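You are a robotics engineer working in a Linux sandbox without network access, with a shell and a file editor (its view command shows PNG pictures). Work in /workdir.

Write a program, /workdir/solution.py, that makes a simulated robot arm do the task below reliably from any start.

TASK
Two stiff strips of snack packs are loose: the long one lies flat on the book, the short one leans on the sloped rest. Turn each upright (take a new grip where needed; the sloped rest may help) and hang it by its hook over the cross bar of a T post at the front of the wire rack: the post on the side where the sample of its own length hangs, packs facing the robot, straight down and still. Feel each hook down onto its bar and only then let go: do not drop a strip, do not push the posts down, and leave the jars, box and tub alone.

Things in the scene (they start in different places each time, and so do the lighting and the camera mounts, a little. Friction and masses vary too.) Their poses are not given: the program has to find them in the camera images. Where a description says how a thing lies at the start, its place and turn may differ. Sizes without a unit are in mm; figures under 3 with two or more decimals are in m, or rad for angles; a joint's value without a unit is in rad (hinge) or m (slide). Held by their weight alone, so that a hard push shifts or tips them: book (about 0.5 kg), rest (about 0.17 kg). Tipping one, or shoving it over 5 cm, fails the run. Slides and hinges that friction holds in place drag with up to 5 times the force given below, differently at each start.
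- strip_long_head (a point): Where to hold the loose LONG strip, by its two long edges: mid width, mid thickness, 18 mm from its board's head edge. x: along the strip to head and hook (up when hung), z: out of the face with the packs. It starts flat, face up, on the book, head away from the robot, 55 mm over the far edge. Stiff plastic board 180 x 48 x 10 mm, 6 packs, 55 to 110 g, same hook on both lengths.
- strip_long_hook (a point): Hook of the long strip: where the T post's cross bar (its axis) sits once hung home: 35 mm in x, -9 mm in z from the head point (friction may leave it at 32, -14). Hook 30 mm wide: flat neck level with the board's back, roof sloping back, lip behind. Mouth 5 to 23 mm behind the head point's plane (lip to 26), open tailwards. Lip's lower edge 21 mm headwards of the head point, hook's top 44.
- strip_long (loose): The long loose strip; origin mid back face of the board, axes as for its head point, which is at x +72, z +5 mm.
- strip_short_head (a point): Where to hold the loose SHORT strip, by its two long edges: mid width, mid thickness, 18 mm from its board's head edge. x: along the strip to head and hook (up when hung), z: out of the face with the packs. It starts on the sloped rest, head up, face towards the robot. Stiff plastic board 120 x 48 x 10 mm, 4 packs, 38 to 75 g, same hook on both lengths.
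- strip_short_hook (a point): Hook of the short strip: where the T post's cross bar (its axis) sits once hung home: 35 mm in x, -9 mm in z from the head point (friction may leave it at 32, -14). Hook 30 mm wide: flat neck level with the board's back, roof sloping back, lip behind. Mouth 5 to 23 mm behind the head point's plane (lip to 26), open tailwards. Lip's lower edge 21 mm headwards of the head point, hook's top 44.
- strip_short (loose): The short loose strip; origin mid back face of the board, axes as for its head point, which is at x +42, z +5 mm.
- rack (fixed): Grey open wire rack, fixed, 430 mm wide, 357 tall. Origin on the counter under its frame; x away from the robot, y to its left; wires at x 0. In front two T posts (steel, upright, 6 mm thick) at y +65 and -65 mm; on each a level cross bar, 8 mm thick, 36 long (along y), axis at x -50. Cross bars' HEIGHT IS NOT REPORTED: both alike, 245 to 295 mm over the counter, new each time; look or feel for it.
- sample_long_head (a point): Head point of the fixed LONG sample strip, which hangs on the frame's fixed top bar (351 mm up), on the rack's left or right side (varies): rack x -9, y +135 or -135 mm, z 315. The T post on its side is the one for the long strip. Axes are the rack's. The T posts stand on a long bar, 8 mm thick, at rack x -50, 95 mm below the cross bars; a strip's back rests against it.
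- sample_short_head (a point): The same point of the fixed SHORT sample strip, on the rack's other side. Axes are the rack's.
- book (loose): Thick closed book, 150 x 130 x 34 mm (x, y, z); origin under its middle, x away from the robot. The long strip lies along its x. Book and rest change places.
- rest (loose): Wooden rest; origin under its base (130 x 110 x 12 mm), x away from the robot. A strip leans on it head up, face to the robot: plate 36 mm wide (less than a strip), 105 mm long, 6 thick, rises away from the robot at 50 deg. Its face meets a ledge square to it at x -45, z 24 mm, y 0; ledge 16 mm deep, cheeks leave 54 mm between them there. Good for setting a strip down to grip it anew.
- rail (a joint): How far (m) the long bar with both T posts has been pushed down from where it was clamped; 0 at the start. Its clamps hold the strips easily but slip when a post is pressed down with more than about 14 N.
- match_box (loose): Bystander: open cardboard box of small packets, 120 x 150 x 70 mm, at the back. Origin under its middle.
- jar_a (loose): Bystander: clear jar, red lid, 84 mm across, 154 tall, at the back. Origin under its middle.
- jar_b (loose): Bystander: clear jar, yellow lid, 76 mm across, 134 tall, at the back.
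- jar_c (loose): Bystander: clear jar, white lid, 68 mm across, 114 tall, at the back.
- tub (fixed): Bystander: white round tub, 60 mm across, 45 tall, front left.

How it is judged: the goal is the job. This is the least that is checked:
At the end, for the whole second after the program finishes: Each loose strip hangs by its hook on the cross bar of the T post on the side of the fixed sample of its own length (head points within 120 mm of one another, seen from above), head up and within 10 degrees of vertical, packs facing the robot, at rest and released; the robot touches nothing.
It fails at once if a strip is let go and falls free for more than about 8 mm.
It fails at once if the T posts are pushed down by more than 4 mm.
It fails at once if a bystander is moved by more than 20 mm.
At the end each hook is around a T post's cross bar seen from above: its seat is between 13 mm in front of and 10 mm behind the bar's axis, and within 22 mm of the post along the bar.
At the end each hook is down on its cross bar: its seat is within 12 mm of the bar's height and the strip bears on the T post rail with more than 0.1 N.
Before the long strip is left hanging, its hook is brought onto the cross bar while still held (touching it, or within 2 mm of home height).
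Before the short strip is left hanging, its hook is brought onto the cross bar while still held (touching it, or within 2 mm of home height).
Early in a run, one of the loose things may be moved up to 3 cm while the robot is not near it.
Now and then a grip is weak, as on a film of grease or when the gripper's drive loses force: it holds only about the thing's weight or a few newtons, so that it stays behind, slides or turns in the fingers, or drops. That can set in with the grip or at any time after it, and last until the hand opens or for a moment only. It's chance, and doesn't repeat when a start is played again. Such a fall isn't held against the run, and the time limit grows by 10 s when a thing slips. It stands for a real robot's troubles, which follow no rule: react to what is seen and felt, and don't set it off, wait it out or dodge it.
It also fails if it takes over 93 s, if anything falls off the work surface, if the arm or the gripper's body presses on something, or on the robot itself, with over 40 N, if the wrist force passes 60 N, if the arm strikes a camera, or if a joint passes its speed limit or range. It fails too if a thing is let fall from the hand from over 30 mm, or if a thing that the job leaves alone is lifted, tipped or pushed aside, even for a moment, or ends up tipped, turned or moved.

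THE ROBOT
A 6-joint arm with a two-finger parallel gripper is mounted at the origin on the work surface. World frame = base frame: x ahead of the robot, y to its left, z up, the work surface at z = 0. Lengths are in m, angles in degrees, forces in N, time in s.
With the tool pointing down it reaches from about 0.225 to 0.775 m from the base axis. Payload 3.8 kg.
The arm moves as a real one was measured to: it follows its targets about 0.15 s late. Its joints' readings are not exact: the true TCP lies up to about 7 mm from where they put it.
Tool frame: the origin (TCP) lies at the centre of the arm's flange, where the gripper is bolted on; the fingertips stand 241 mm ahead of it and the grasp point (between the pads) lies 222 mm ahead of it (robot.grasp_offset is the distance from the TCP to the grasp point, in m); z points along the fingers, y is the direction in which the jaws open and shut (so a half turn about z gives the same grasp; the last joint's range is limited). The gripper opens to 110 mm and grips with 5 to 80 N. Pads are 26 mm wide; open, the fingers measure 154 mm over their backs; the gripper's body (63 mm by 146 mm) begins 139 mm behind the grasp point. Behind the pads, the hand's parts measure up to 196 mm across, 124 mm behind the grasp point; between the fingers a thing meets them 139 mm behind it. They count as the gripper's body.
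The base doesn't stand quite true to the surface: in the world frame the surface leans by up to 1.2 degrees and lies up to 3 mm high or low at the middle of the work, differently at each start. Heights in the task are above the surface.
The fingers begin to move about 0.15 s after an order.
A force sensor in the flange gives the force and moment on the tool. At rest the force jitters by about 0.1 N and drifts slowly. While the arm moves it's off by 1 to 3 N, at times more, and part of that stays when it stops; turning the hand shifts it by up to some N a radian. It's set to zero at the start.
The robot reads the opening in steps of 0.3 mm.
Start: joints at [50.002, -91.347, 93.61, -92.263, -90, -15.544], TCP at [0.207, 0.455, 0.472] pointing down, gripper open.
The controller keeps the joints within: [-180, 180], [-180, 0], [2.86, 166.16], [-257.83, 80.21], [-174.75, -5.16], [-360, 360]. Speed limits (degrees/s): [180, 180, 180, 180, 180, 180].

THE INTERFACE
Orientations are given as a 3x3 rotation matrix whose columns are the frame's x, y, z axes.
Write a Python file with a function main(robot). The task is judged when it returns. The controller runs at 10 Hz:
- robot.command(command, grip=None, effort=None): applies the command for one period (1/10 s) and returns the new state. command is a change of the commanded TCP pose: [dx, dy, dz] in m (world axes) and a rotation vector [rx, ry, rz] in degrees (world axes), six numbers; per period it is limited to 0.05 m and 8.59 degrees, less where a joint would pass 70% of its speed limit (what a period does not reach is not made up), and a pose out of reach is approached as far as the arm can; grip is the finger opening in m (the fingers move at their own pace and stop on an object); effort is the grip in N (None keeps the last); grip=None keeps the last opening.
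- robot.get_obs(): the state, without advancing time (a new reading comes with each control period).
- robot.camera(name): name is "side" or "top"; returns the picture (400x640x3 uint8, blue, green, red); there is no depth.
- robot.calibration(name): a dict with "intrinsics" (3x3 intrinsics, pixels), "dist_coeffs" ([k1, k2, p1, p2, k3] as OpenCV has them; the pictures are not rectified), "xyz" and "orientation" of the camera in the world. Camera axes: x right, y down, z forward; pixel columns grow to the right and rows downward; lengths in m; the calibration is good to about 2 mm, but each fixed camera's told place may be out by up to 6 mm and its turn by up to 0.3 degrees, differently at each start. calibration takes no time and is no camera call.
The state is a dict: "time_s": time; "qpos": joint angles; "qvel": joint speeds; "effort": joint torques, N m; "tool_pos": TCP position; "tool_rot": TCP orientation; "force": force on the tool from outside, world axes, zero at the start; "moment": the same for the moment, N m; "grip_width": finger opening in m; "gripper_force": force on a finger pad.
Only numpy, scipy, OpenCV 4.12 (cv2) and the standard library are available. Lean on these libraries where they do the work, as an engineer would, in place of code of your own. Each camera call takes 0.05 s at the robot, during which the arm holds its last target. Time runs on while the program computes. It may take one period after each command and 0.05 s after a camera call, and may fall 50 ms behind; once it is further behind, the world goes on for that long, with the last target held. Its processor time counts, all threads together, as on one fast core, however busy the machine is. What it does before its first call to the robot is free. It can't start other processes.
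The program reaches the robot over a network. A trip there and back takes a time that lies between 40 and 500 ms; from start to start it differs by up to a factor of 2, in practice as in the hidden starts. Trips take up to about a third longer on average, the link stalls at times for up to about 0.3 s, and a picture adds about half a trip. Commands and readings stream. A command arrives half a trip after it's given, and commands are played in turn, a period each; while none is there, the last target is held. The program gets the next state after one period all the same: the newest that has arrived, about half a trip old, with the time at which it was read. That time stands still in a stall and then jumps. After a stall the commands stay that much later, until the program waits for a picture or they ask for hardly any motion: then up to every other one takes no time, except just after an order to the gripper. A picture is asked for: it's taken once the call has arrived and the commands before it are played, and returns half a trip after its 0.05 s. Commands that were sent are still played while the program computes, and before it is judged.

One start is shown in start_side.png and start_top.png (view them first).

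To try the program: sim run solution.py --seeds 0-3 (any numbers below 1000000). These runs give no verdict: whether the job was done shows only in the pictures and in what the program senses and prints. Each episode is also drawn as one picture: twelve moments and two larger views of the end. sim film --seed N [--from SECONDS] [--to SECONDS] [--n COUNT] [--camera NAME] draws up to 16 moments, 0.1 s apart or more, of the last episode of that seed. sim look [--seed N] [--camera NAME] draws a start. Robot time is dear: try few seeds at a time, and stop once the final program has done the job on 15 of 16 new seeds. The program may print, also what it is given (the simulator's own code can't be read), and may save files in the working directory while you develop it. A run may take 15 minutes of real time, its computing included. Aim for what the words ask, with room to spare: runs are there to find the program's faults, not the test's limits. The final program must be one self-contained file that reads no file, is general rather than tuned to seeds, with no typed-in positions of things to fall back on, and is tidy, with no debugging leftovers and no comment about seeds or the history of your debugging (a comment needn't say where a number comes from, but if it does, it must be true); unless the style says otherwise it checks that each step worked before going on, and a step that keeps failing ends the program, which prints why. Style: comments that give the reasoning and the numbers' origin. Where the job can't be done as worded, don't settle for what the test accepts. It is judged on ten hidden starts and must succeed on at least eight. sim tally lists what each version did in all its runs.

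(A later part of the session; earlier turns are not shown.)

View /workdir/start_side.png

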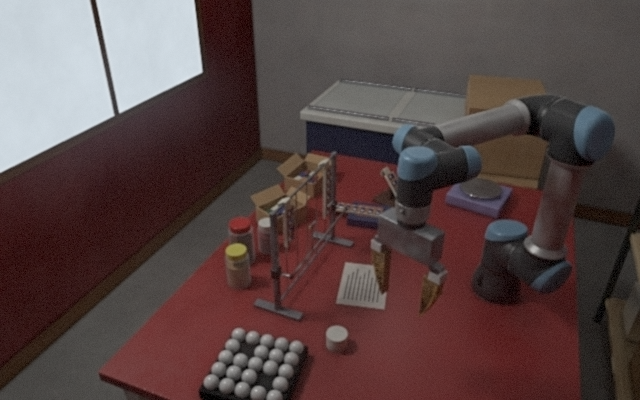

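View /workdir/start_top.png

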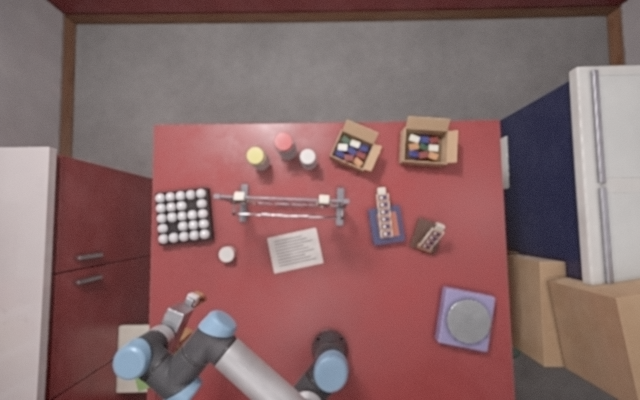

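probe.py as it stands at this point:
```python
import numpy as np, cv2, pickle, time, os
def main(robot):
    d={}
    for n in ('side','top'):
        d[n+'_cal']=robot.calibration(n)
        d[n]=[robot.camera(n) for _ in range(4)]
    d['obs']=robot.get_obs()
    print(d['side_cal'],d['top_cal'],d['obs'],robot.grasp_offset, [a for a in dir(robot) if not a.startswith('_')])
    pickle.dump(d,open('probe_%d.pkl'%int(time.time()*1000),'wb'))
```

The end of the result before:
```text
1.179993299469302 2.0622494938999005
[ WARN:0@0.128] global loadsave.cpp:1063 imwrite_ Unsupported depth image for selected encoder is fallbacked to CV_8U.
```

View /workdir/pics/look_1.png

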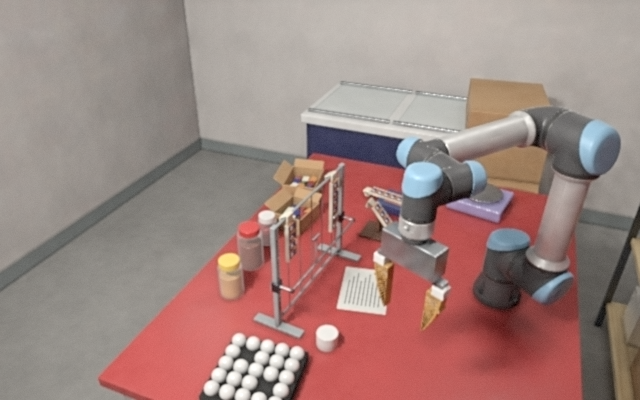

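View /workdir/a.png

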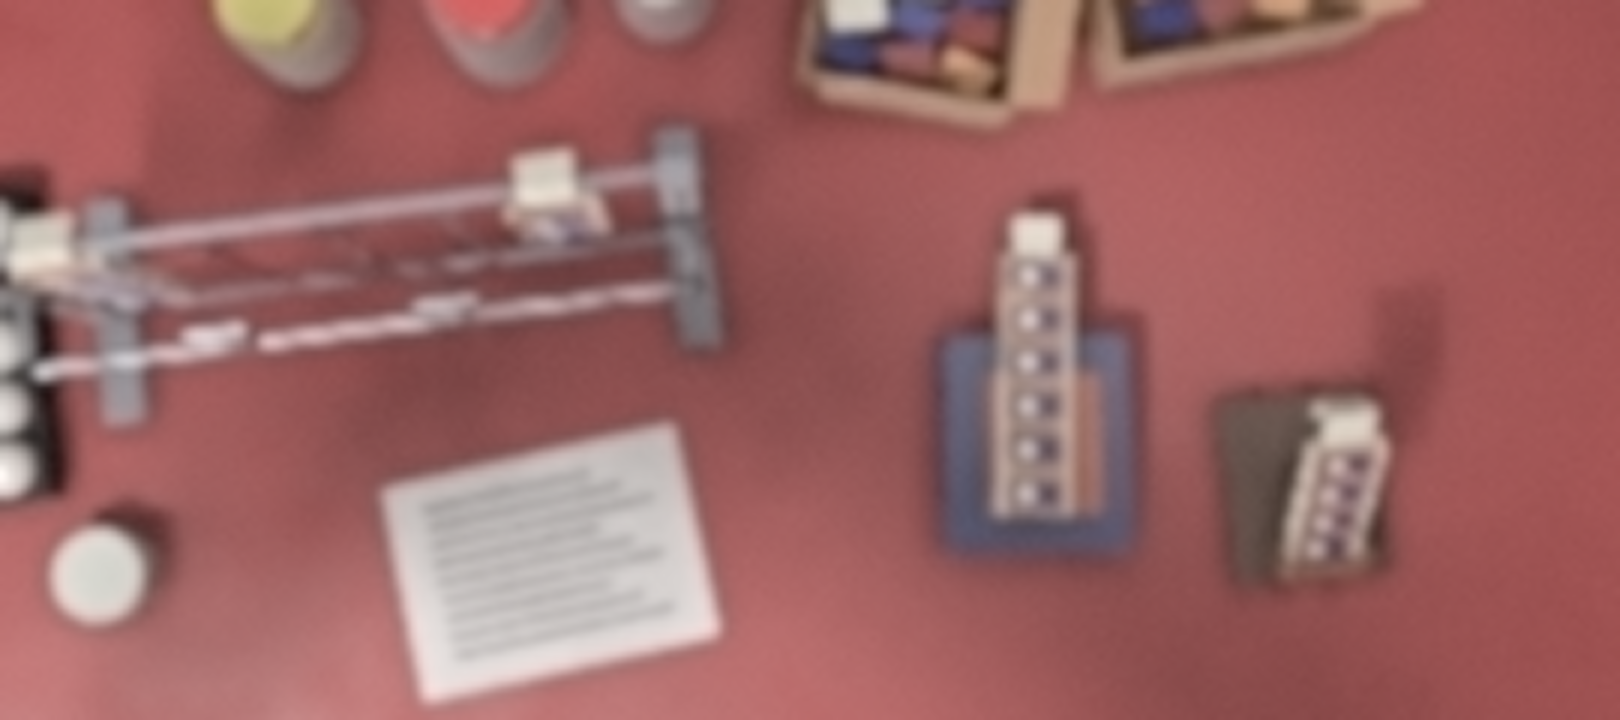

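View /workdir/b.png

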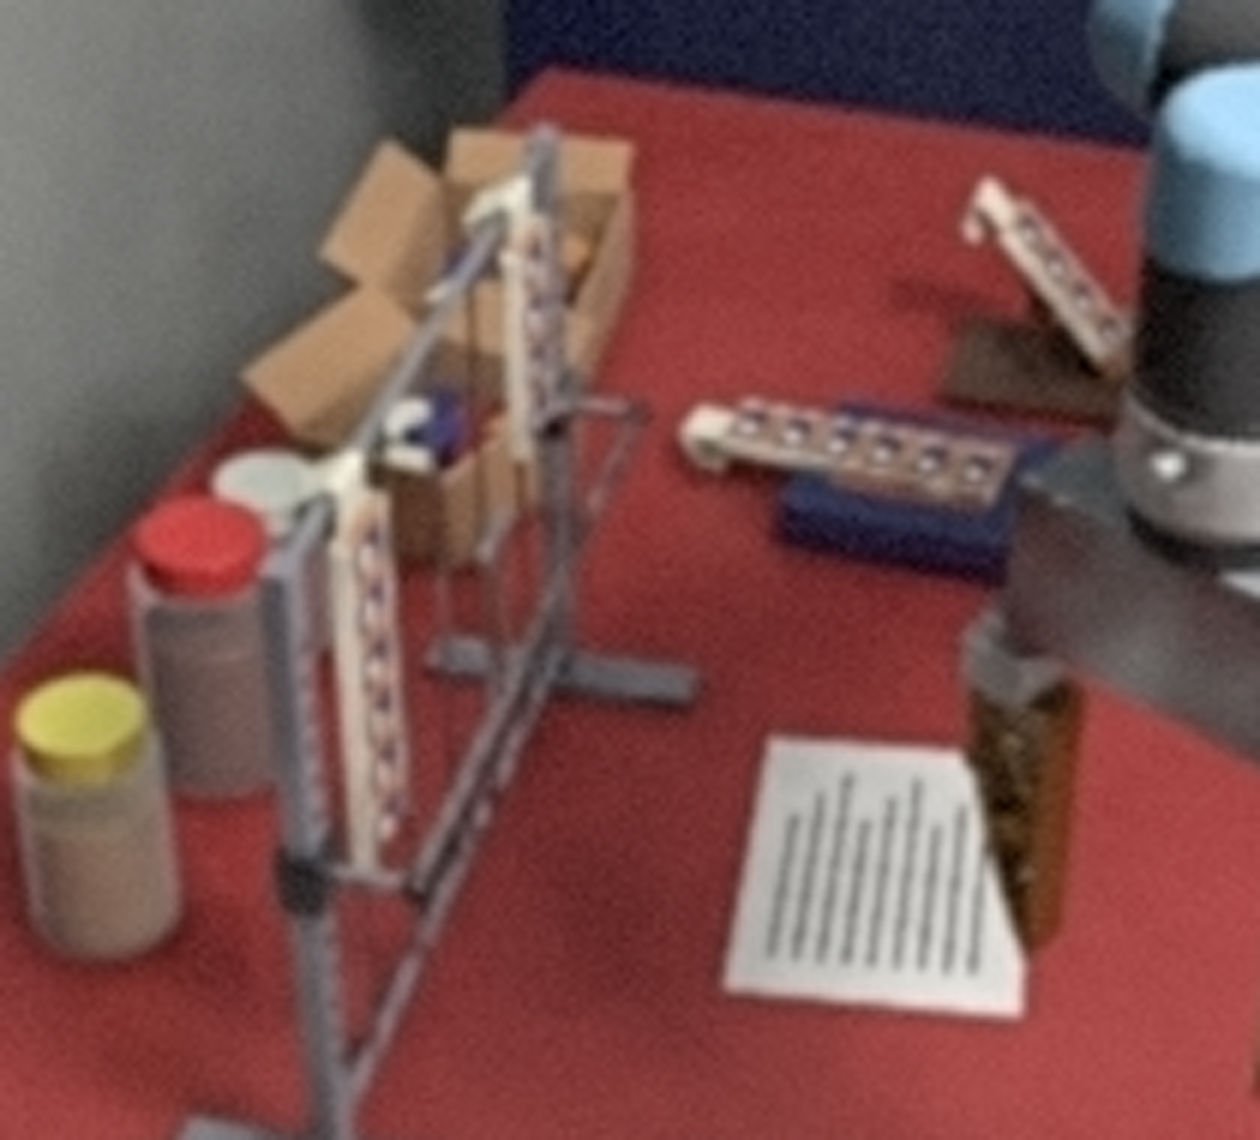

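```bash
cd /workdir; cat > probe.py <<'E'
import numpy as np, cv2, pickle, time, os
from scipy.spatial.transform import Rotation as Ro
def main(robot):
    d={}
    for n in ('side','top'):
        d[n+'_cal']=robot.calibration(n)
        d[n+'0']=robot.camera(n)
    o=robot.get_obs(); p=o['tool_pos'].copy()
    a0=np.arctan2(p[1],p[0]); r0=np.hypot(p[0],p[1])
    N=20; log=[]
    sp=0
    for i in range(1,N+6):
        u=min(1,i/N); s=u*u*(3-2*u)
        a=a0+s*(np.radians(-45)-a0); r=r0+(0.38-r0)*min(1,s*3)
        q=np.array([r*np.cos(a),r*np.sin(a),0.472+0.04*s])
        o=robot.command(list(q-p)+[0,0,-65.5*(s-sp)]); p=q; sp=s
        log.append(np.r_[o['time_s'],(o['tool_pos']-p)*1000,o['force']])
    for n in ('side','top'):
        d[n]=robot.camera(n)
    d['obs']=robot.get_obs(); d['log']=np.array(log)
    print(d['obs']['qpos'].round(1),d['obs']['tool_pos']-p,d['obs']['force'])
    k=len([f for f in os.listdir('.') if f.startswith('pr_')])
    pickle.dump(d,open('pr_%.6f.pkl'%d['top_cal']['xyz'][0],'wb')); print('%.6f'%d['top_cal']['xyz'][0])
E
sim run probe.py --seeds 0-11 | tee log; python3 - <<'E'
import re,os
t=open('log').read()
for s,k in zip(re.findall(r'seed (\d+)',t),re.findall(r'^\s+(0\.\d{6})$',t,re.M)): os.rename(f'pr_{k}.pkl',f'd/s{s}.pkl')
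import pickle,cv2,numpy as np
D=[pickle.load(open(f'd/s{i}.pkl','rb')) for i in range(12)]
def grid(L,c): return np.vstack([np.hstack(L[i:i+c]) for i in range(0,len(L),c)])
cv2.imwrite('a.png',grid([cv2.resize(d['top'][150:300,180:490],None,fx=2,fy=2,interpolation=cv2.INTER_CUBIC) for d in D],3))
cv2.imwrite('b.png',grid([cv2.resize(d['side'][130:350,220:460],None,fx=2,fy=2,interpolation=cv2.INTER_CUBIC) for d in D],4))
np.set_printoptions(suppress=True,precision=2);print(D[0]['log'])
E
```

View /workdir/a.png

View /workdir/b.png

```text
seed 0: ran (4.26 s)
  peaks (forces smoothed over 0.04 s; joint_speed as a share of its limit): {'wrist_N': 1.94, 'joint_speed': 0.44}
  printed:
    [ -64.2 -112.7  104.6  -81.9  -90.   -64.3] [-0.00721025  0.03505613 -0.00182428] [ 8.62823829 -7.30409152 -0.48876068]
    0.497246
seed 1: ran (4.27 s)
  peaks (forces smoothed over 0.04 s; joint_speed as a share of its limit): {'wrist_N': 1.93, 'joint_speed': 0.44}
  printed:
    [ -64.2 -112.7  104.6  -81.9  -90.   -64.3] [-0.00720599  0.03506244 -0.00186471] [-7.13686585  0.46373095 -0.50803049]
    0.502006
seed 2: ran (4.26 s)
  peaks (forces smoothed over 0.04 s; joint_speed as a share of its limit): {'wrist_N': 1.93, 'joint_speed': 0.44}
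  printed:
    [ -64.2 -112.7  104.6  -81.9  -90.   -64.3] [-0.0072273   0.03506252 -0.00187484] [-1.98620509 -1.40728334 -0.77323837]
    0.485858
seed 3: ran (4.43 s)
  peaks (forces smoothed over 0.04 s; joint_speed as a share of its limit): {'wrist_N': 1.95, 'joint_speed': 0.44}
  printed:
    [ -64.2 -112.7  104.6  -81.9  -90.   -64.3] [-0.00721226  0.035072   -0.00185607] [ 0.41686199 -1.99063137 -0.51532068]
    0.476426
seed 4: ran (4.25 s)
  peaks (forces smoothed over 0.04 s; joint_speed as a share of its limit): {'wrist_N': 1.93, 'joint_speed': 0.44}
  printed:
    [ -64.3 -112.7  104.6  -81.9  -90.   -64.3] [-0.00722839  0.03503794 -0.001853  ] [0.23777099 6.36211382 0.15762741]
    0.496513
seed 5: ran (4.29 s)
  peaks (forces smoothed over 0.04 s; joint_speed as a share of its limit): {'wrist_N': 1.92, 'joint_speed': 0.44}
  printed:
    [ -64.2 -112.7  104.6  -81.9  -90.   -64.3] [-0.00719847  0.03506816 -0.00185645] [ 4.86469489 -1.40379455  0.03807421]
    0.489729
seed 6: ran (4.32 s)
  peaks (forces smoothed over 0.04 s; joint_speed as a share of its limit): {'wrist_N': 4.51, 'joint_speed': 0.44}
  printed:
    [ -64.2 -112.7  104.6  -81.9  -90.   -64.3] [-0.00719891  0.03505185 -0.0018384 ] [ 3.86054951 -4.90387526  0.11275778]
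    0.535871
seed 7: ran (4.37 s)
  peaks (forces smoothed over 0.04 s; joint_speed as a share of its limit): {'wrist_N': 1.92, 'joint_speed': 0.44}
  printed:
    [ -64.2 -112.7  104.6  -81.9  -90.   -64.3] [-0.00721858  0.03504102 -0.00185103] [ 0.14585852 -2.96006077  0.15647308]
    0.463369
seed 8: ran (4.28 s)
  peaks (forces smoothed over 0.04 s; joint_speed as a share of its limit): {'wrist_N': 1.92, 'joint_speed': 0.44}
  printed:
    [ -64.2 -112.7  104.6  -81.9  -90.   -64.3] [-0.00721154  0.03505395 -0.00187446] [-3.07245234  7.88976495  0.15409776]
    0.520743
seed 9: ran (4.38 s)
  peaks (forces smoothed over 0.04 s; joint_speed as a share of its limit): {'wrist_N': 1.92, 'joint_speed': 0.44}
  printed:
    [ -64.2 -112.7  104.6  -81.9  -90.   -64.3] [-0.00722174  0.03505652 -0.00182721] [-3.26780443 -2.68232576 -0.44035643]
    0.508146
seed 10: ran (4.43 s)
  peaks (forces smoothed over 0.04 s; joint_speed as a share of its limit): {'wrist_N': 4.54, 'joint_speed': 0.44}
  printed:
    [ -64.2 -112.7  104.6  -81.9  -90.   -64.3] [-0.00719163  0.035054   -0.00183297] [2.58341893 2.50516184 0.16524732]
    0.534884
seed 11: ran (4.33 s)
  peaks (forces smoothed over 0.04 s; joint_speed as a share of its limit): {'wrist_N': 1.93, 'joint_speed': 0.44}
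  printed:
    [ -64.2 -112.7  104.6  -81.9  -90.   -64.3] [-0.00719504  0.03507829 -0.00184911] [-2.02398801  2.1692777   0.56137771]
    0.475509
seed 0 drawn, picture: /workdir/pics/film_14_0.png
seed 1 drawn, picture: /workdir/pics/film_14_1.png
seed 2 drawn, picture: /workdir/pics/film_14_2.png
seed 3 drawn, picture: /workdir/pics/film_14_3.png
seed 4 drawn, picture: /workdir/pics/film_14_4.png
seed 5 drawn, picture: /workdir/pics/film_14_5.png
seed 6 drawn, picture: /workdir/pics/film_14_6.png
seed 7 drawn, picture: /workdir/pics/film_14_7.png
seed 8 drawn, picture: /workdir/pics/film_14_8.png
seed 9 drawn, picture: /workdir/pics/film_14_9.png
seed 10 drawn, picture: /workdir/pics/film_14_10.png
seed 11 drawn, picture: /workdir/pics/film_14_11.png
12 run
[[  0.27  -5.23   5.28   0.13  -0.04  -0.16  -0.  ]
 [  0.41 -17.21  18.37  -0.78  -1.82   0.9    0.19]
 [  0.51 -30.37  35.56  -1.83  -2.21   2.32  -0.43]
 [  0.61 -39.21  53.29  -2.63  -1.85   2.09   0.15]
 [  0.71 -42.04  70.15  -3.32  -1.9    1.26   0.35]
 [  0.81 -38.49  85.    -3.84  -0.45   0.53  -0.51]
 [  0.91 -29.9   98.08  -4.35   1.91  -0.47  -1.54]
 [  1.01 -23.57 106.44  -4.84   3.83   0.5   -0.89]
 [  1.11 -31.54 107.76  -5.4    2.81  -0.33  -0.78]
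 [  1.21 -31.32 113.69  -5.94   4.77   0.38  -0.76]
 [  1.31 -22.24 120.96  -6.35   2.57  -0.53  -1.14]
 [  1.41  -9.75 125.9   -6.75   5.74  -0.48  -1.09]
 [  1.51   3.34 126.85  -6.86   7.97  -2.29  -0.93]
 [  1.61  15.09 122.94  -6.84   7.39  -1.91   0.81]
 [  1.71  23.85 114.46  -6.51   8.62  -4.29  -0.54]
 [  1.81  28.67 103.02  -6.02   7.18  -5.05  -1.21]
 [  1.91  29.24  90.2   -5.45   8.27  -7.21  -0.09]
 [  2.01  25.62  76.94  -4.76   7.94  -7.93   0.1 ]
 [  2.11  18.15  63.68  -3.94   7.35  -7.33  -0.13]
 [  2.21   7.45  50.39  -3.02   4.98  -7.96  -0.05]
 [  2.31  -1.72  40.55  -2.26   7.37  -7.34   0.53]
 [  2.41  -5.69  36.51  -1.99   7.81  -7.61  -0.86]
 [  2.51  -6.82  35.41  -1.85   7.74  -7.59  -0.83]
 [  2.61  -7.11  35.14  -1.85   8.54  -7.39  -0.59]
 [  2.71  -7.19  35.07  -1.86   8.32  -7.37  -0.39]]
```

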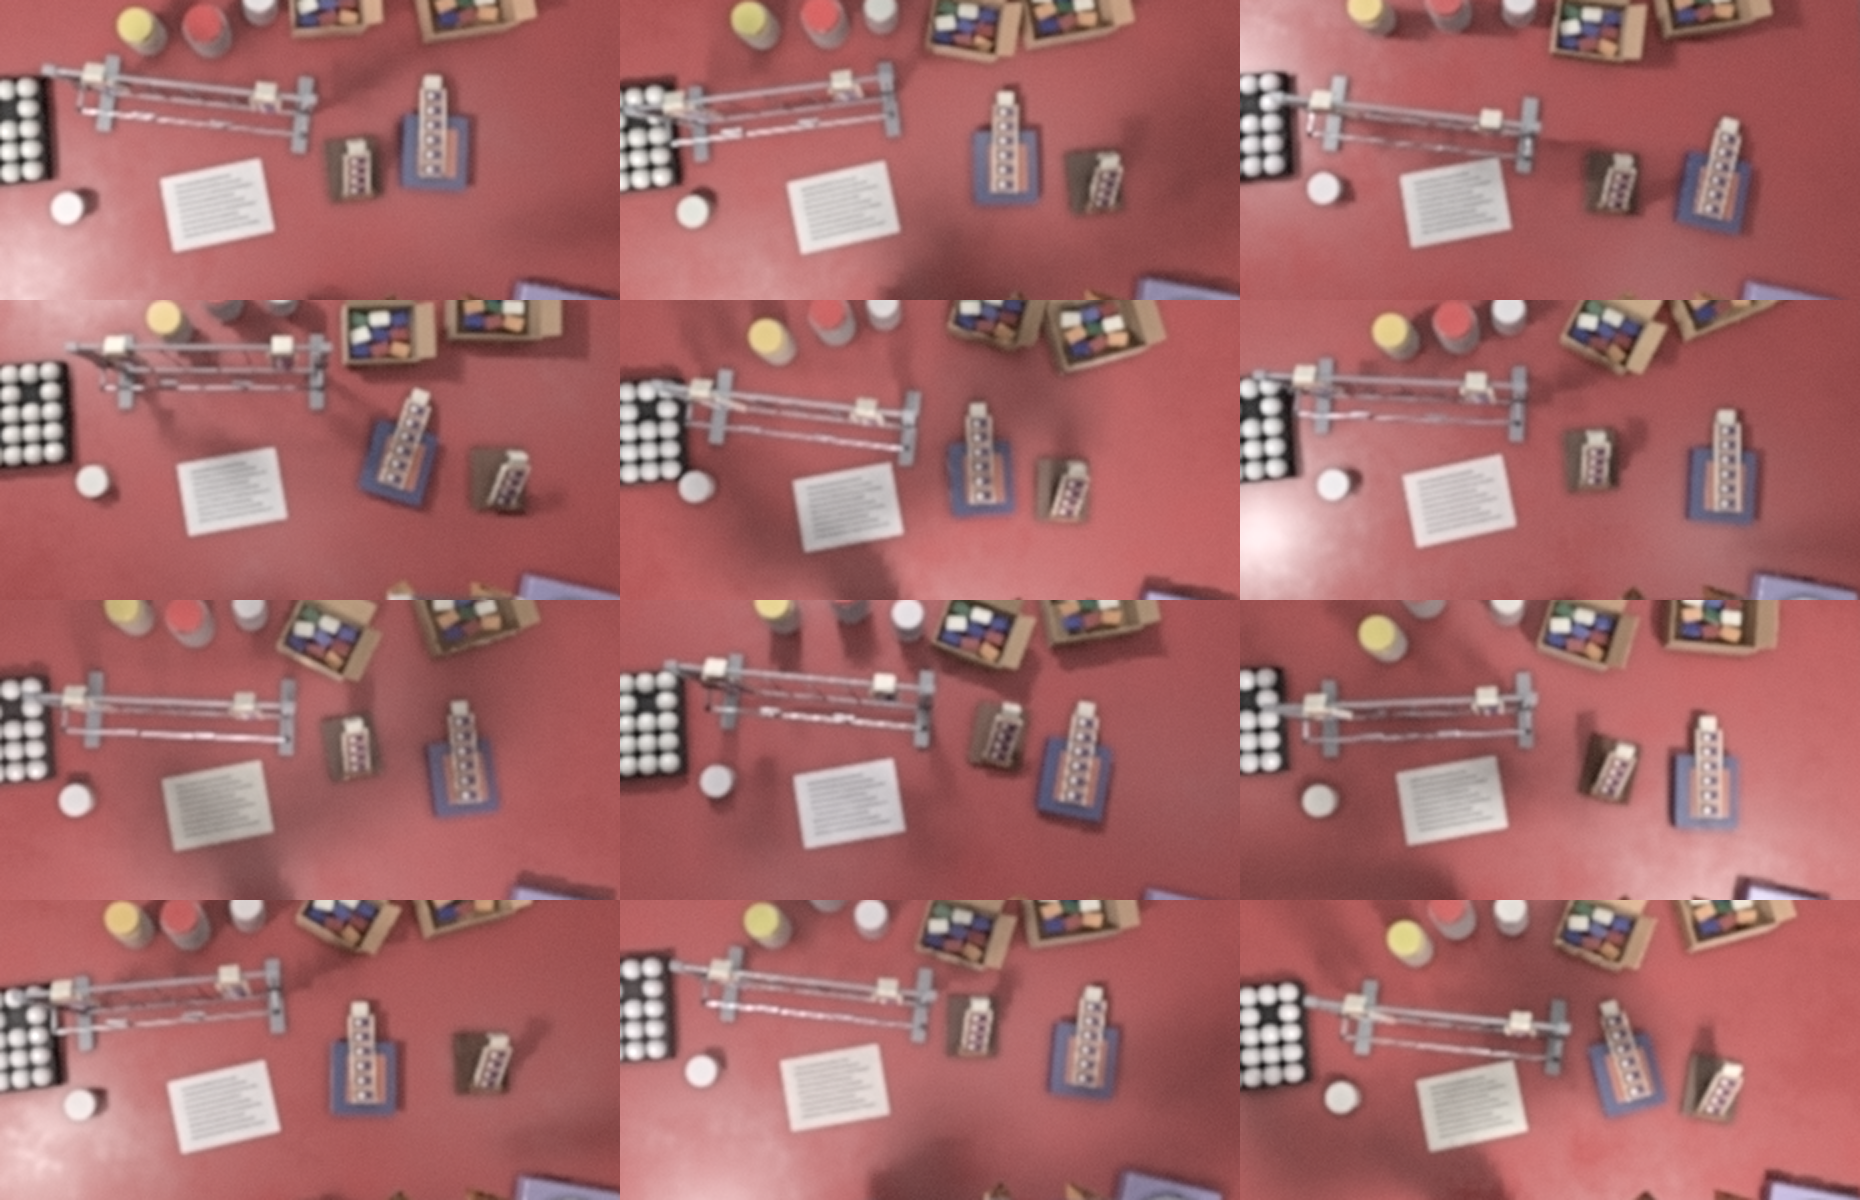

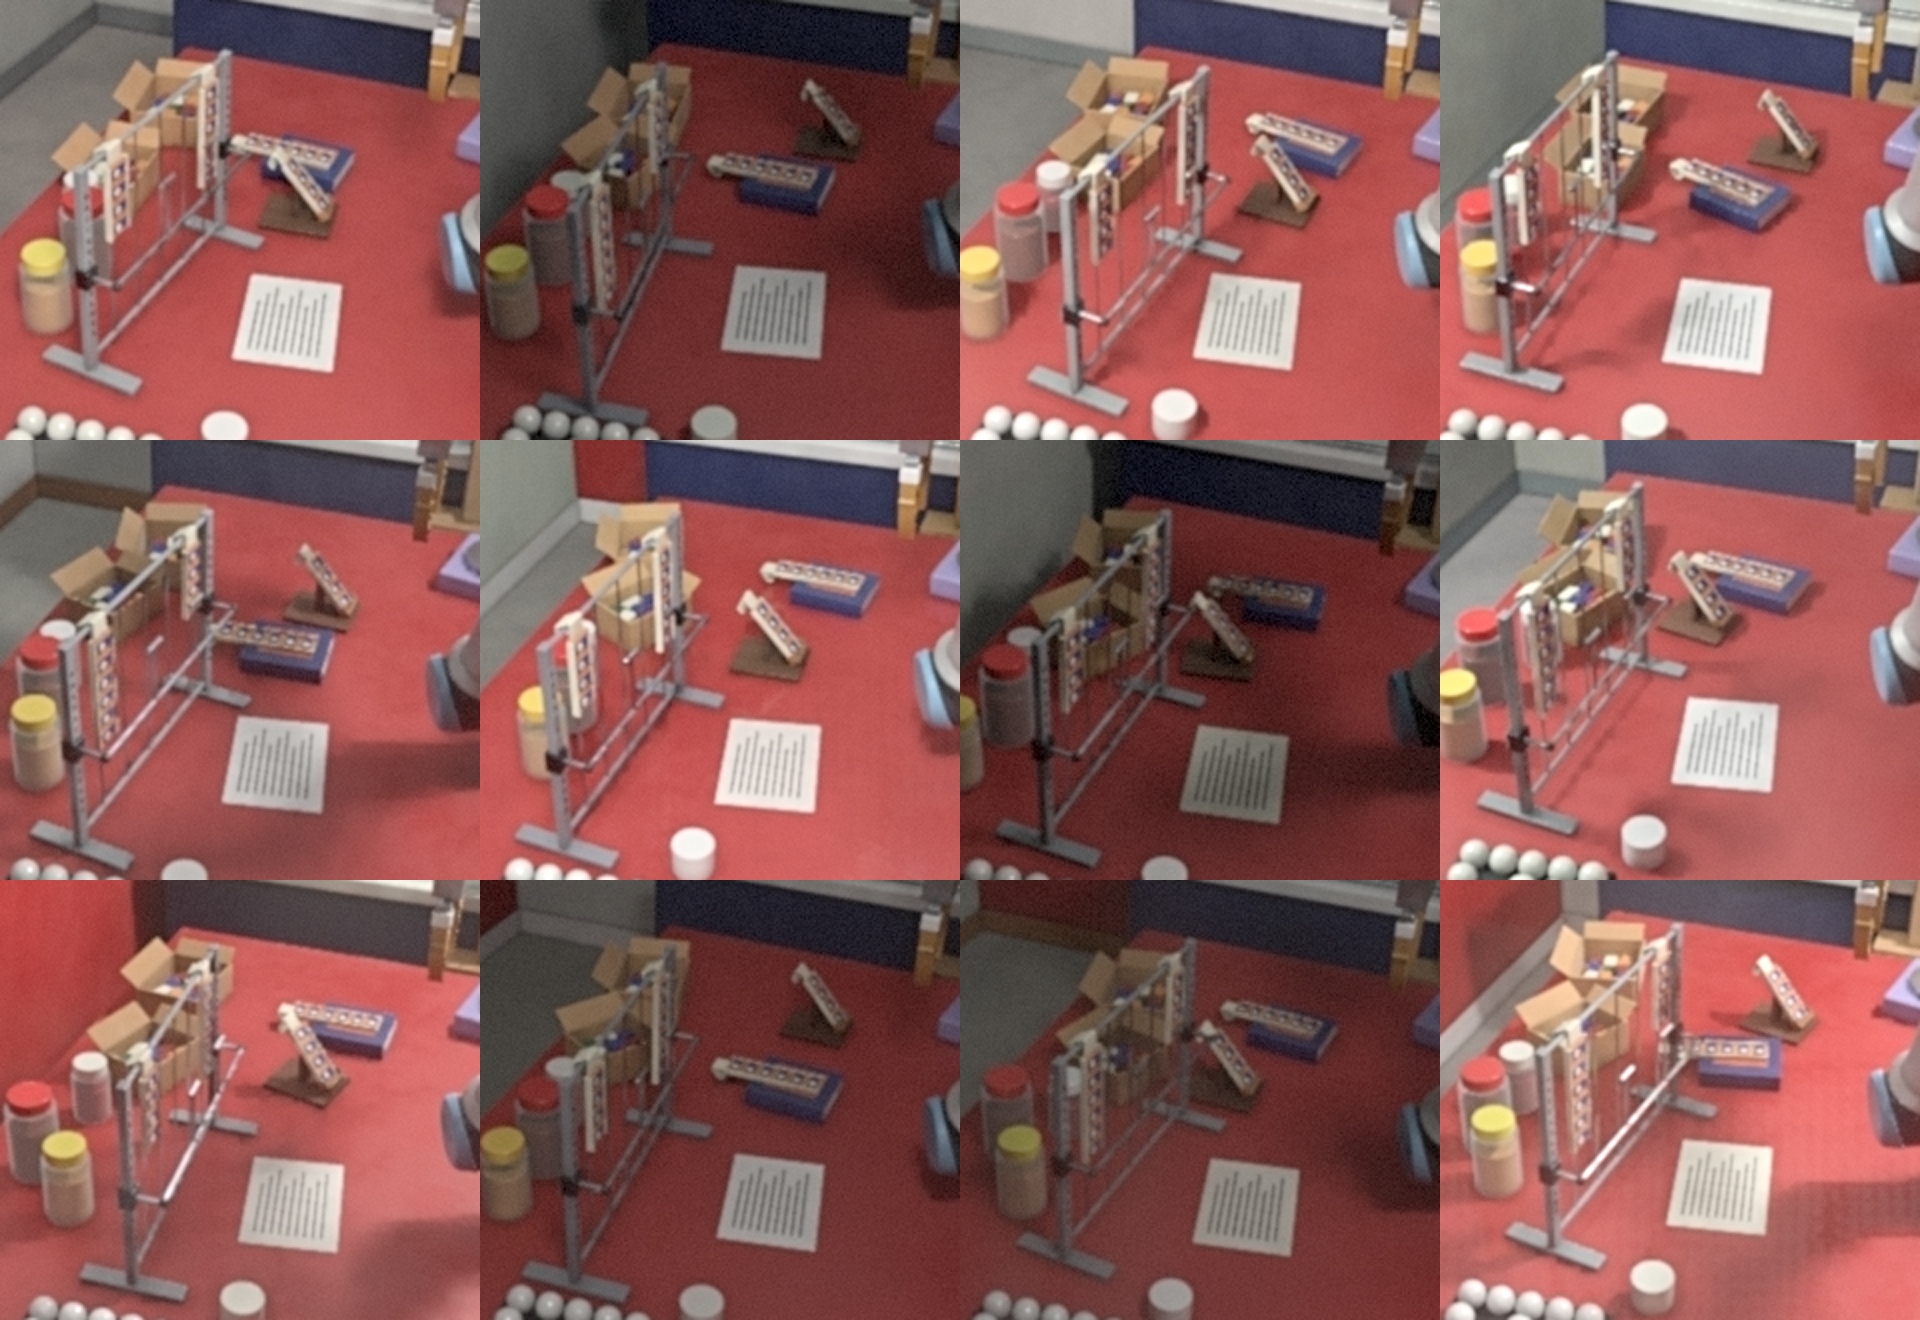

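View /workdir/pics/film_14_2.png

```bash
cd /workdir; cat > util.py <<'E'
import pickle,cv2,numpy as np
np.set_printoptions(suppress=True,precision=3,linewidth=170)
def load(i): return pickle.load(open(f'd/s{i}.pkl','rb'))
def grid(L,c):
    h=max(x.shape[0] for x in L); w=max(x.shape[1] for x in L)
    L=[np.pad(np.clip(x,0,255).astype(np.uint8),((0,h-x.shape[0]),(0,w-x.shape[1]),(0,0))) for x in L]
    L+= [L[0]*0]*(-len(L)%c)
    return np.vstack([np.hstack(L[i:i+c]) for i in range(0,len(L),c)])
def proj(c,P):
    q=(np.asarray(P)-c['xyz'])@c['orientation']; u=q[...,:2]/q[...,2:]
    u=u*(1+c['dist_coeffs'][0]*(u*u).sum(-1,keepdims=True)); K=c['intrinsics']
    return u*K[0,0]+K[:2,2]
def ortho(d,cam,z,x0=0.8,y0=0.5,n=(500,1100)):
    X,Y=np.meshgrid(x0-np.arange(n[0])*.001,y0-np.arange(n[1])*.001,indexing='ij')
    u=proj(d[cam+'_cal'],np.stack([X,Y,X*0+z],-1)).astype(np.float32)
    return cv2.remap(d[cam],u,None,cv2.INTER_CUBIC)
E
python3 - <<'E'
from util import *
L=[]
for i in range(12):
    im=ortho(load(i),'top',0.044,0.75,0.45,(420,1000))
    for k in range(50,1000,100): im[:,k]=200
    for k in range(50,420,100): im[k]=200
    L.append(cv2.resize(im,None,fx=.65,fy=.65,interpolation=cv2.INTER_AREA))
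cv2.imwrite('a.png',grid(L,3))
d=load(2)
cv2.imwrite('b.png',cv2.resize(d['side'][150:345,240:420],None,fx=7,fy=7,interpolation=cv2.INTER_CUBIC))
E
```

View /workdir/a.png

View /workdir/b.png

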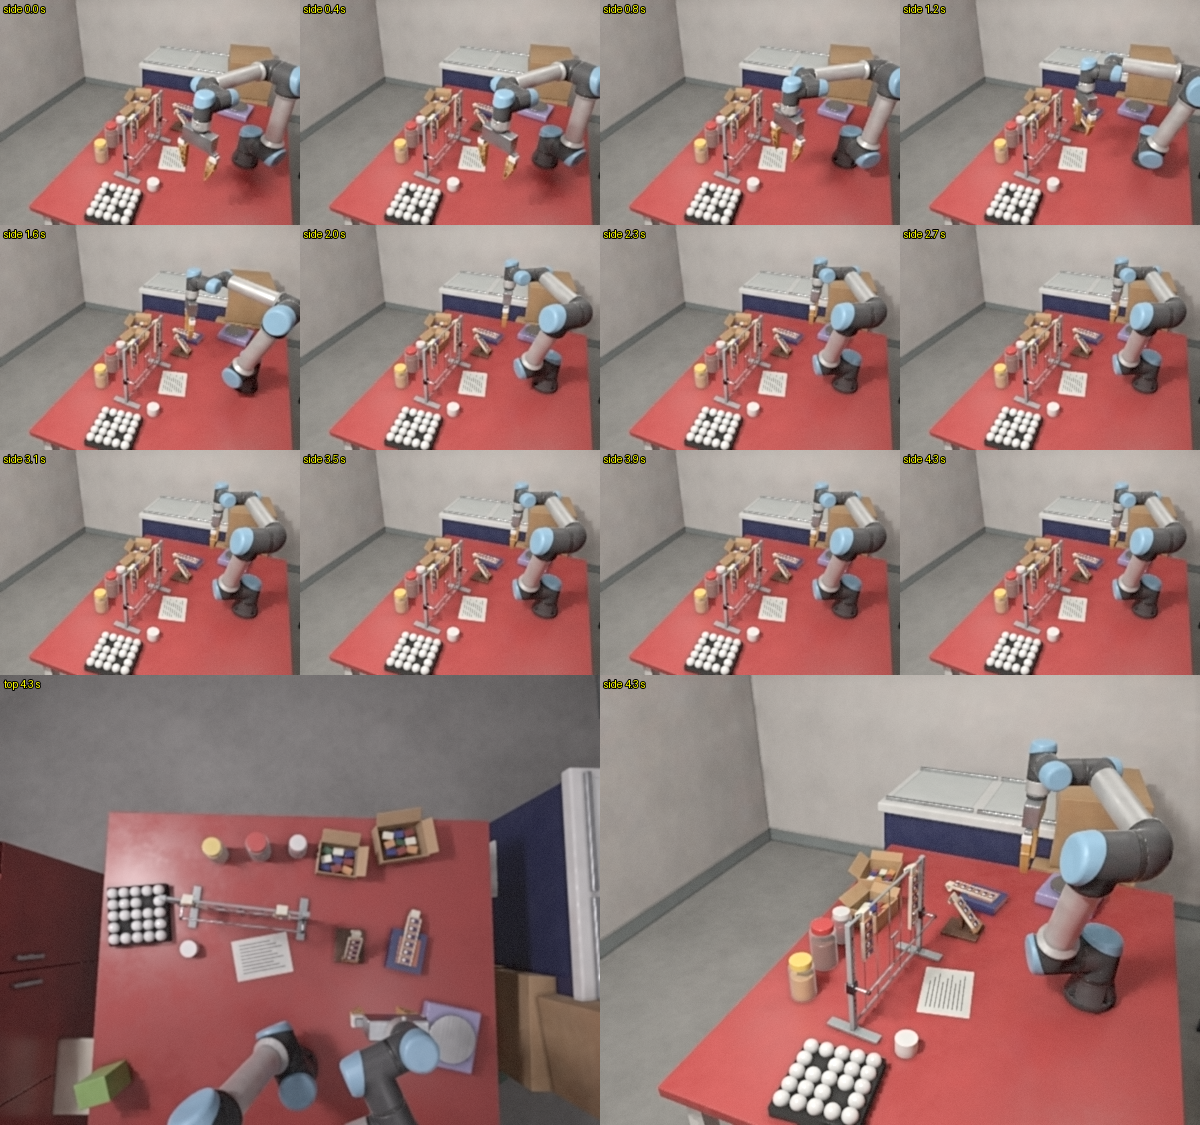

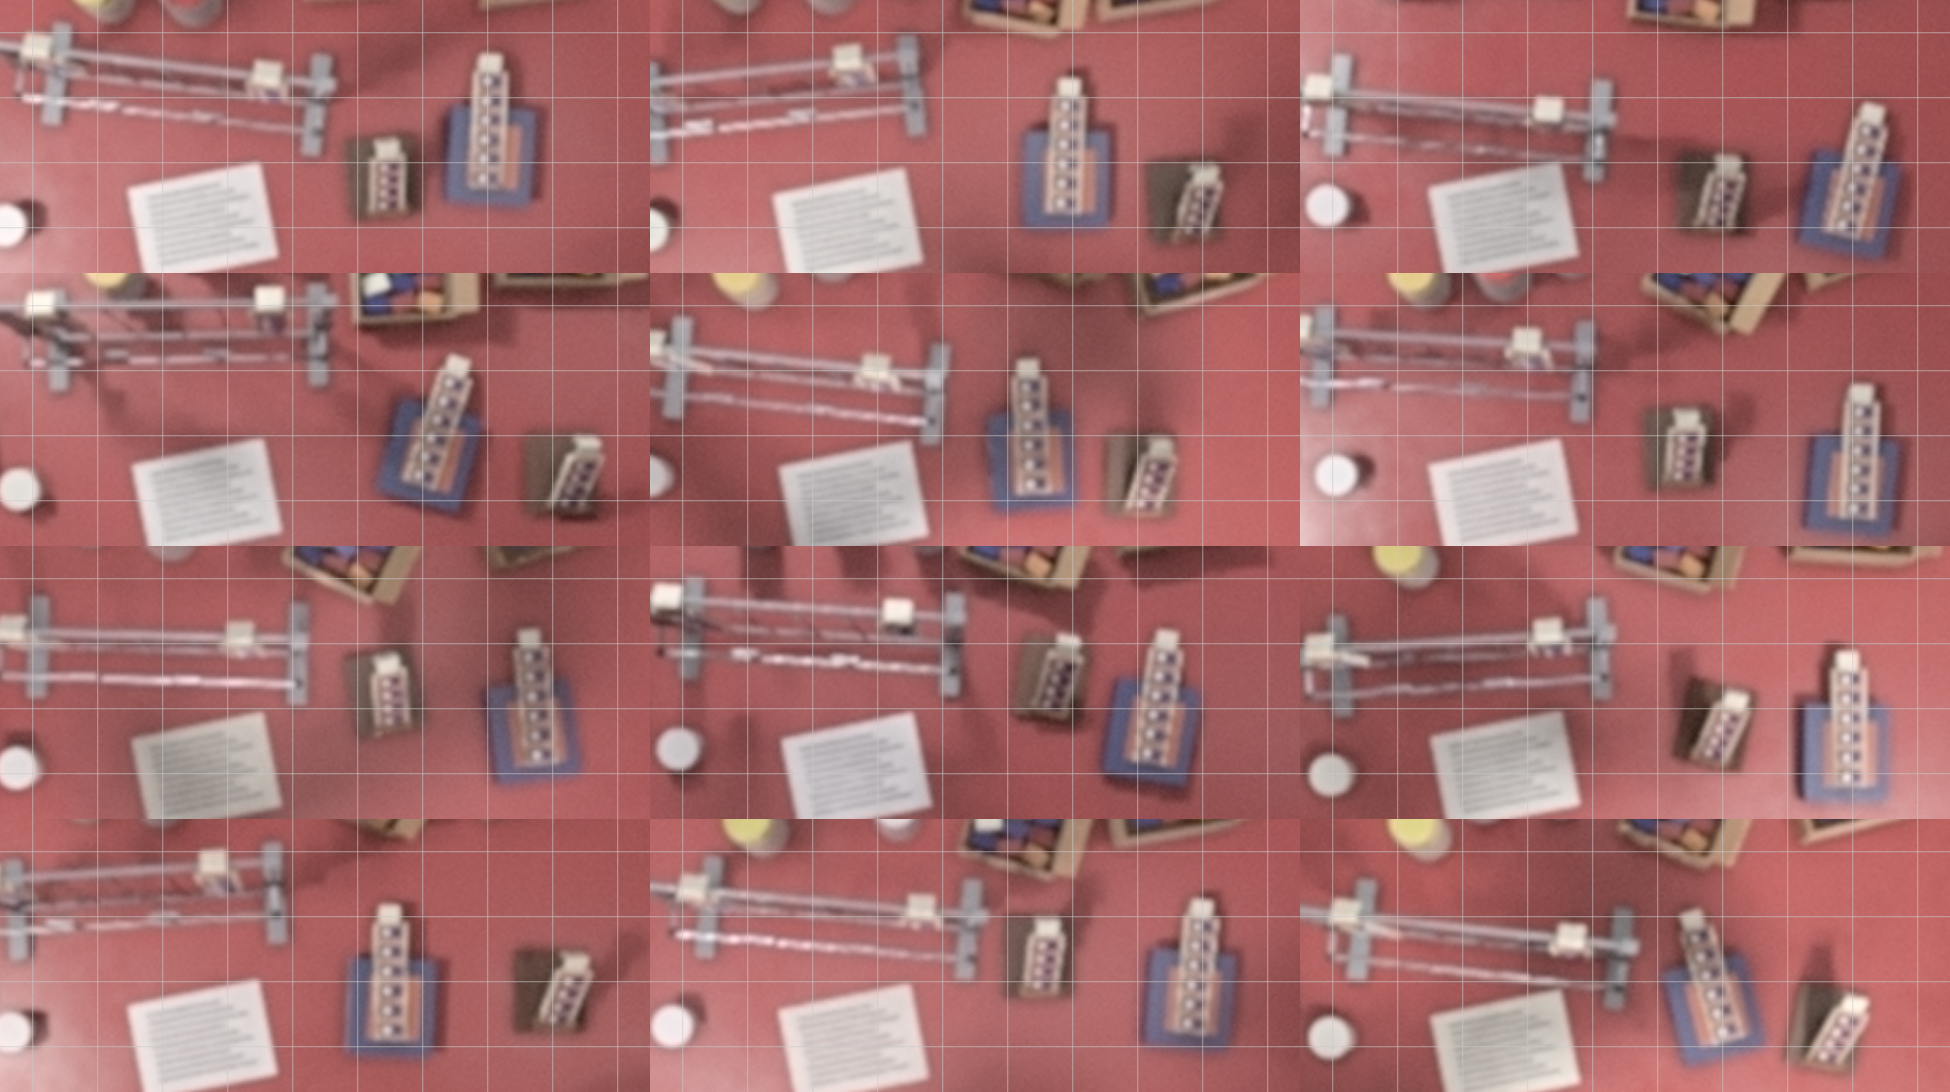

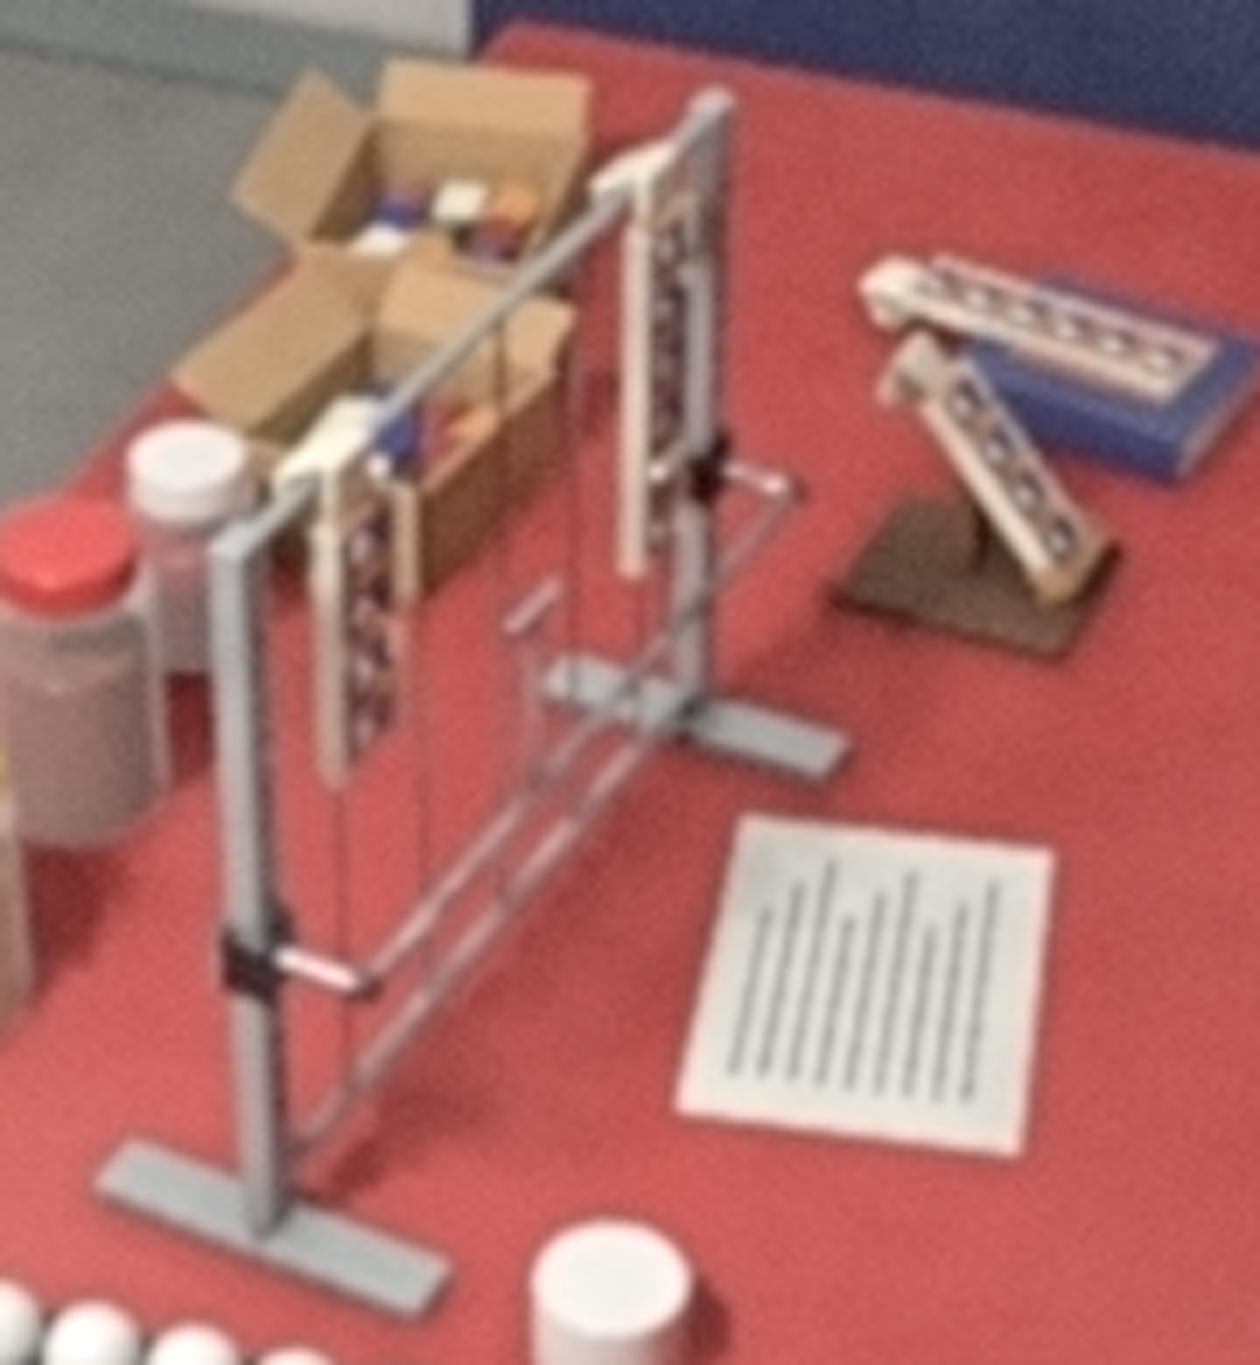

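```bash
cd /workdir; cat > kin.py <<'E'
import cv2
import numpy as np
from scipy.spatial.transform import Rotation

def pose(xyz=(0, 0, 0), yaw=0.0, pitch=0.0, roll=0.0):
    T = np.eye(4)
    T[:3, :3] = Rotation.from_euler("ZYX", [yaw, pitch, roll], degrees=True).as_matrix()
    T[:3, 3] = xyz
    return T
D1, A2, A3, D4, D5, D6 = 162.5, 425.0, 392.2, 133.3, 99.7, 99.6
GO=222.4
def joints(T):
    x,z=T[:3,0],T[:3,2]
    w=T[:3,3]-(GO+D6)*z
    r=np.hypot(*w[:2])
    if r<=D4: return None
    q1=np.arctan2(w[1],w[0])-np.arcsin(D4/r)
    e=np.array([np.cos(q1),np.sin(q1),0]); n=np.array([-e[1],e[0],0])
    a=np.cross(z,n); a/=np.linalg.norm(a)
    w1=w-D4*n-D5*a
    u,v=w1@e,w1[2]-D1
    c=(u*u+v*v-A2**2-A3**2)/(2*A2*A3)
    if abs(c)>=1: return None
    q3=np.arccos(c); q2=-np.arctan2(v,u)-np.arctan2(A3*np.sin(q3),A2+A3*c)
    q4=-np.pi/2-np.arctan2(a[2],a@e)-q2-q3
    q5=-np.arccos(z@n)
    q6=np.arctan2(a@T[:3,1],-a@x)
    return np.degrees([q1,q2,q3,q4,q5,q6])
class Arm:
    def __init__(s,robot):
        s.r=robot; s.o=robot.get_obs(); s.T=s.meas()
    def meas(s):
        T=np.eye(4); T[:3,:3]=s.o['tool_rot']; T[:3,3]=s.o['tool_pos']*1000+GO*T[:3,2]; return T
    def step(s,T,**k):
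        d=(T[:3,3]-GO*T[:3,2])-(s.T[:3,3]-GO*s.T[:3,2])
        s.o=s.r.command(np.r_[d/1000,Rotation.from_matrix(T[:3,:3]@s.T[:3,:3].T).as_rotvec(degrees=True)],**k); s.T=T
    def wait(s,n,**k):
        for _ in range(n): s.step(s.T,**k)
    def move(s,T,n):
        A=s.T; rv=Rotation.from_matrix(T[:3,:3]@A[:3,:3].T).as_rotvec()
        for i in range(1,n+1):
            u=i/n; u=u*u*(3-2*u); B=np.eye(4); B[:3,:3]=Rotation.from_rotvec(rv*u).as_matrix()@A[:3,:3]; B[:3,3]=A[:3,3]*(1-u)+T[:3,3]*u
            s.step(B)
E
python3 - <<'E'
from util import *; from kin import *
d=load(2);o=d['obs']
T=np.eye(4); T[:3,:3]=o['tool_rot']; T[:3,3]=o['tool_pos']*1000+GO*T[:3,2]
print(joints(T),o['qpos'])
for ph in (20,30,35,40,45): print(ph,joints(pose((545,-420,39),-12,180+ph)),joints(pose((610,-300,39),0,180+ph)),joints(pose((460,100,230),5,90+ph)))
for p in (90,60,): print(joints(pose((560,0,950),0,p)))
print(joints(pose((300,850,750),60,100)))
im=ortho(d,'top',0.044,0.65,-0.1,(350,420))
im=cv2.resize(im,None,fx=3,fy=3); im[::150]=255; im[:,::150]=255
cv2.imwrite('a.png',im)
E
```

View /workdir/a.png

```text
[ -64.125 -112.654  104.59   -81.935  -90.001  -64.171] [ -64.249 -112.709  104.633  -81.922  -90.001  -64.295]
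20 [ -43.887  -44.935   58.45   -86.342 -100.409  -30.312] [ -32.455  -46.271   60.856  -87.512 -100.576  -30.863] [ -24.774 -114.685  164.693 -207.258  -62.184  -11.071]
30 [ -42.017  -35.326   42.033  -70.146 -104.485  -26.581] [ -30.533  -37.069   45.342  -71.832 -104.716  -27.058] [ -19.942 -124.842  156.254 -178.925  -68.58   -13.091]
35 [ -41.215  -29.218   31.44   -60.791 -106.258  -24.612] [ -29.71   -31.431   35.753  -63.015 -106.515  -25.053] [ -17.689 -125.713  151.774 -168.865  -71.581  -13.485]
40 [ -40.497  -20.501   15.603  -48.695 -107.86   -22.582] [ -28.974  -24.232   23.102  -52.589 -108.142  -22.985] [ -15.621 -125.187  147.215 -160.151  -74.348  -13.597]
45 None None [ -13.755 -123.751  142.603 -152.29   -76.859  -13.501]
[ -34.062 -101.649   57.83  -136.181  -55.938    0.   ]
[ -28.303  -99.468   81.049 -194.836  -65.756   15.07 ]
[  63.187  -60.527   33.989 -143.447  -93.139    0.554]
```

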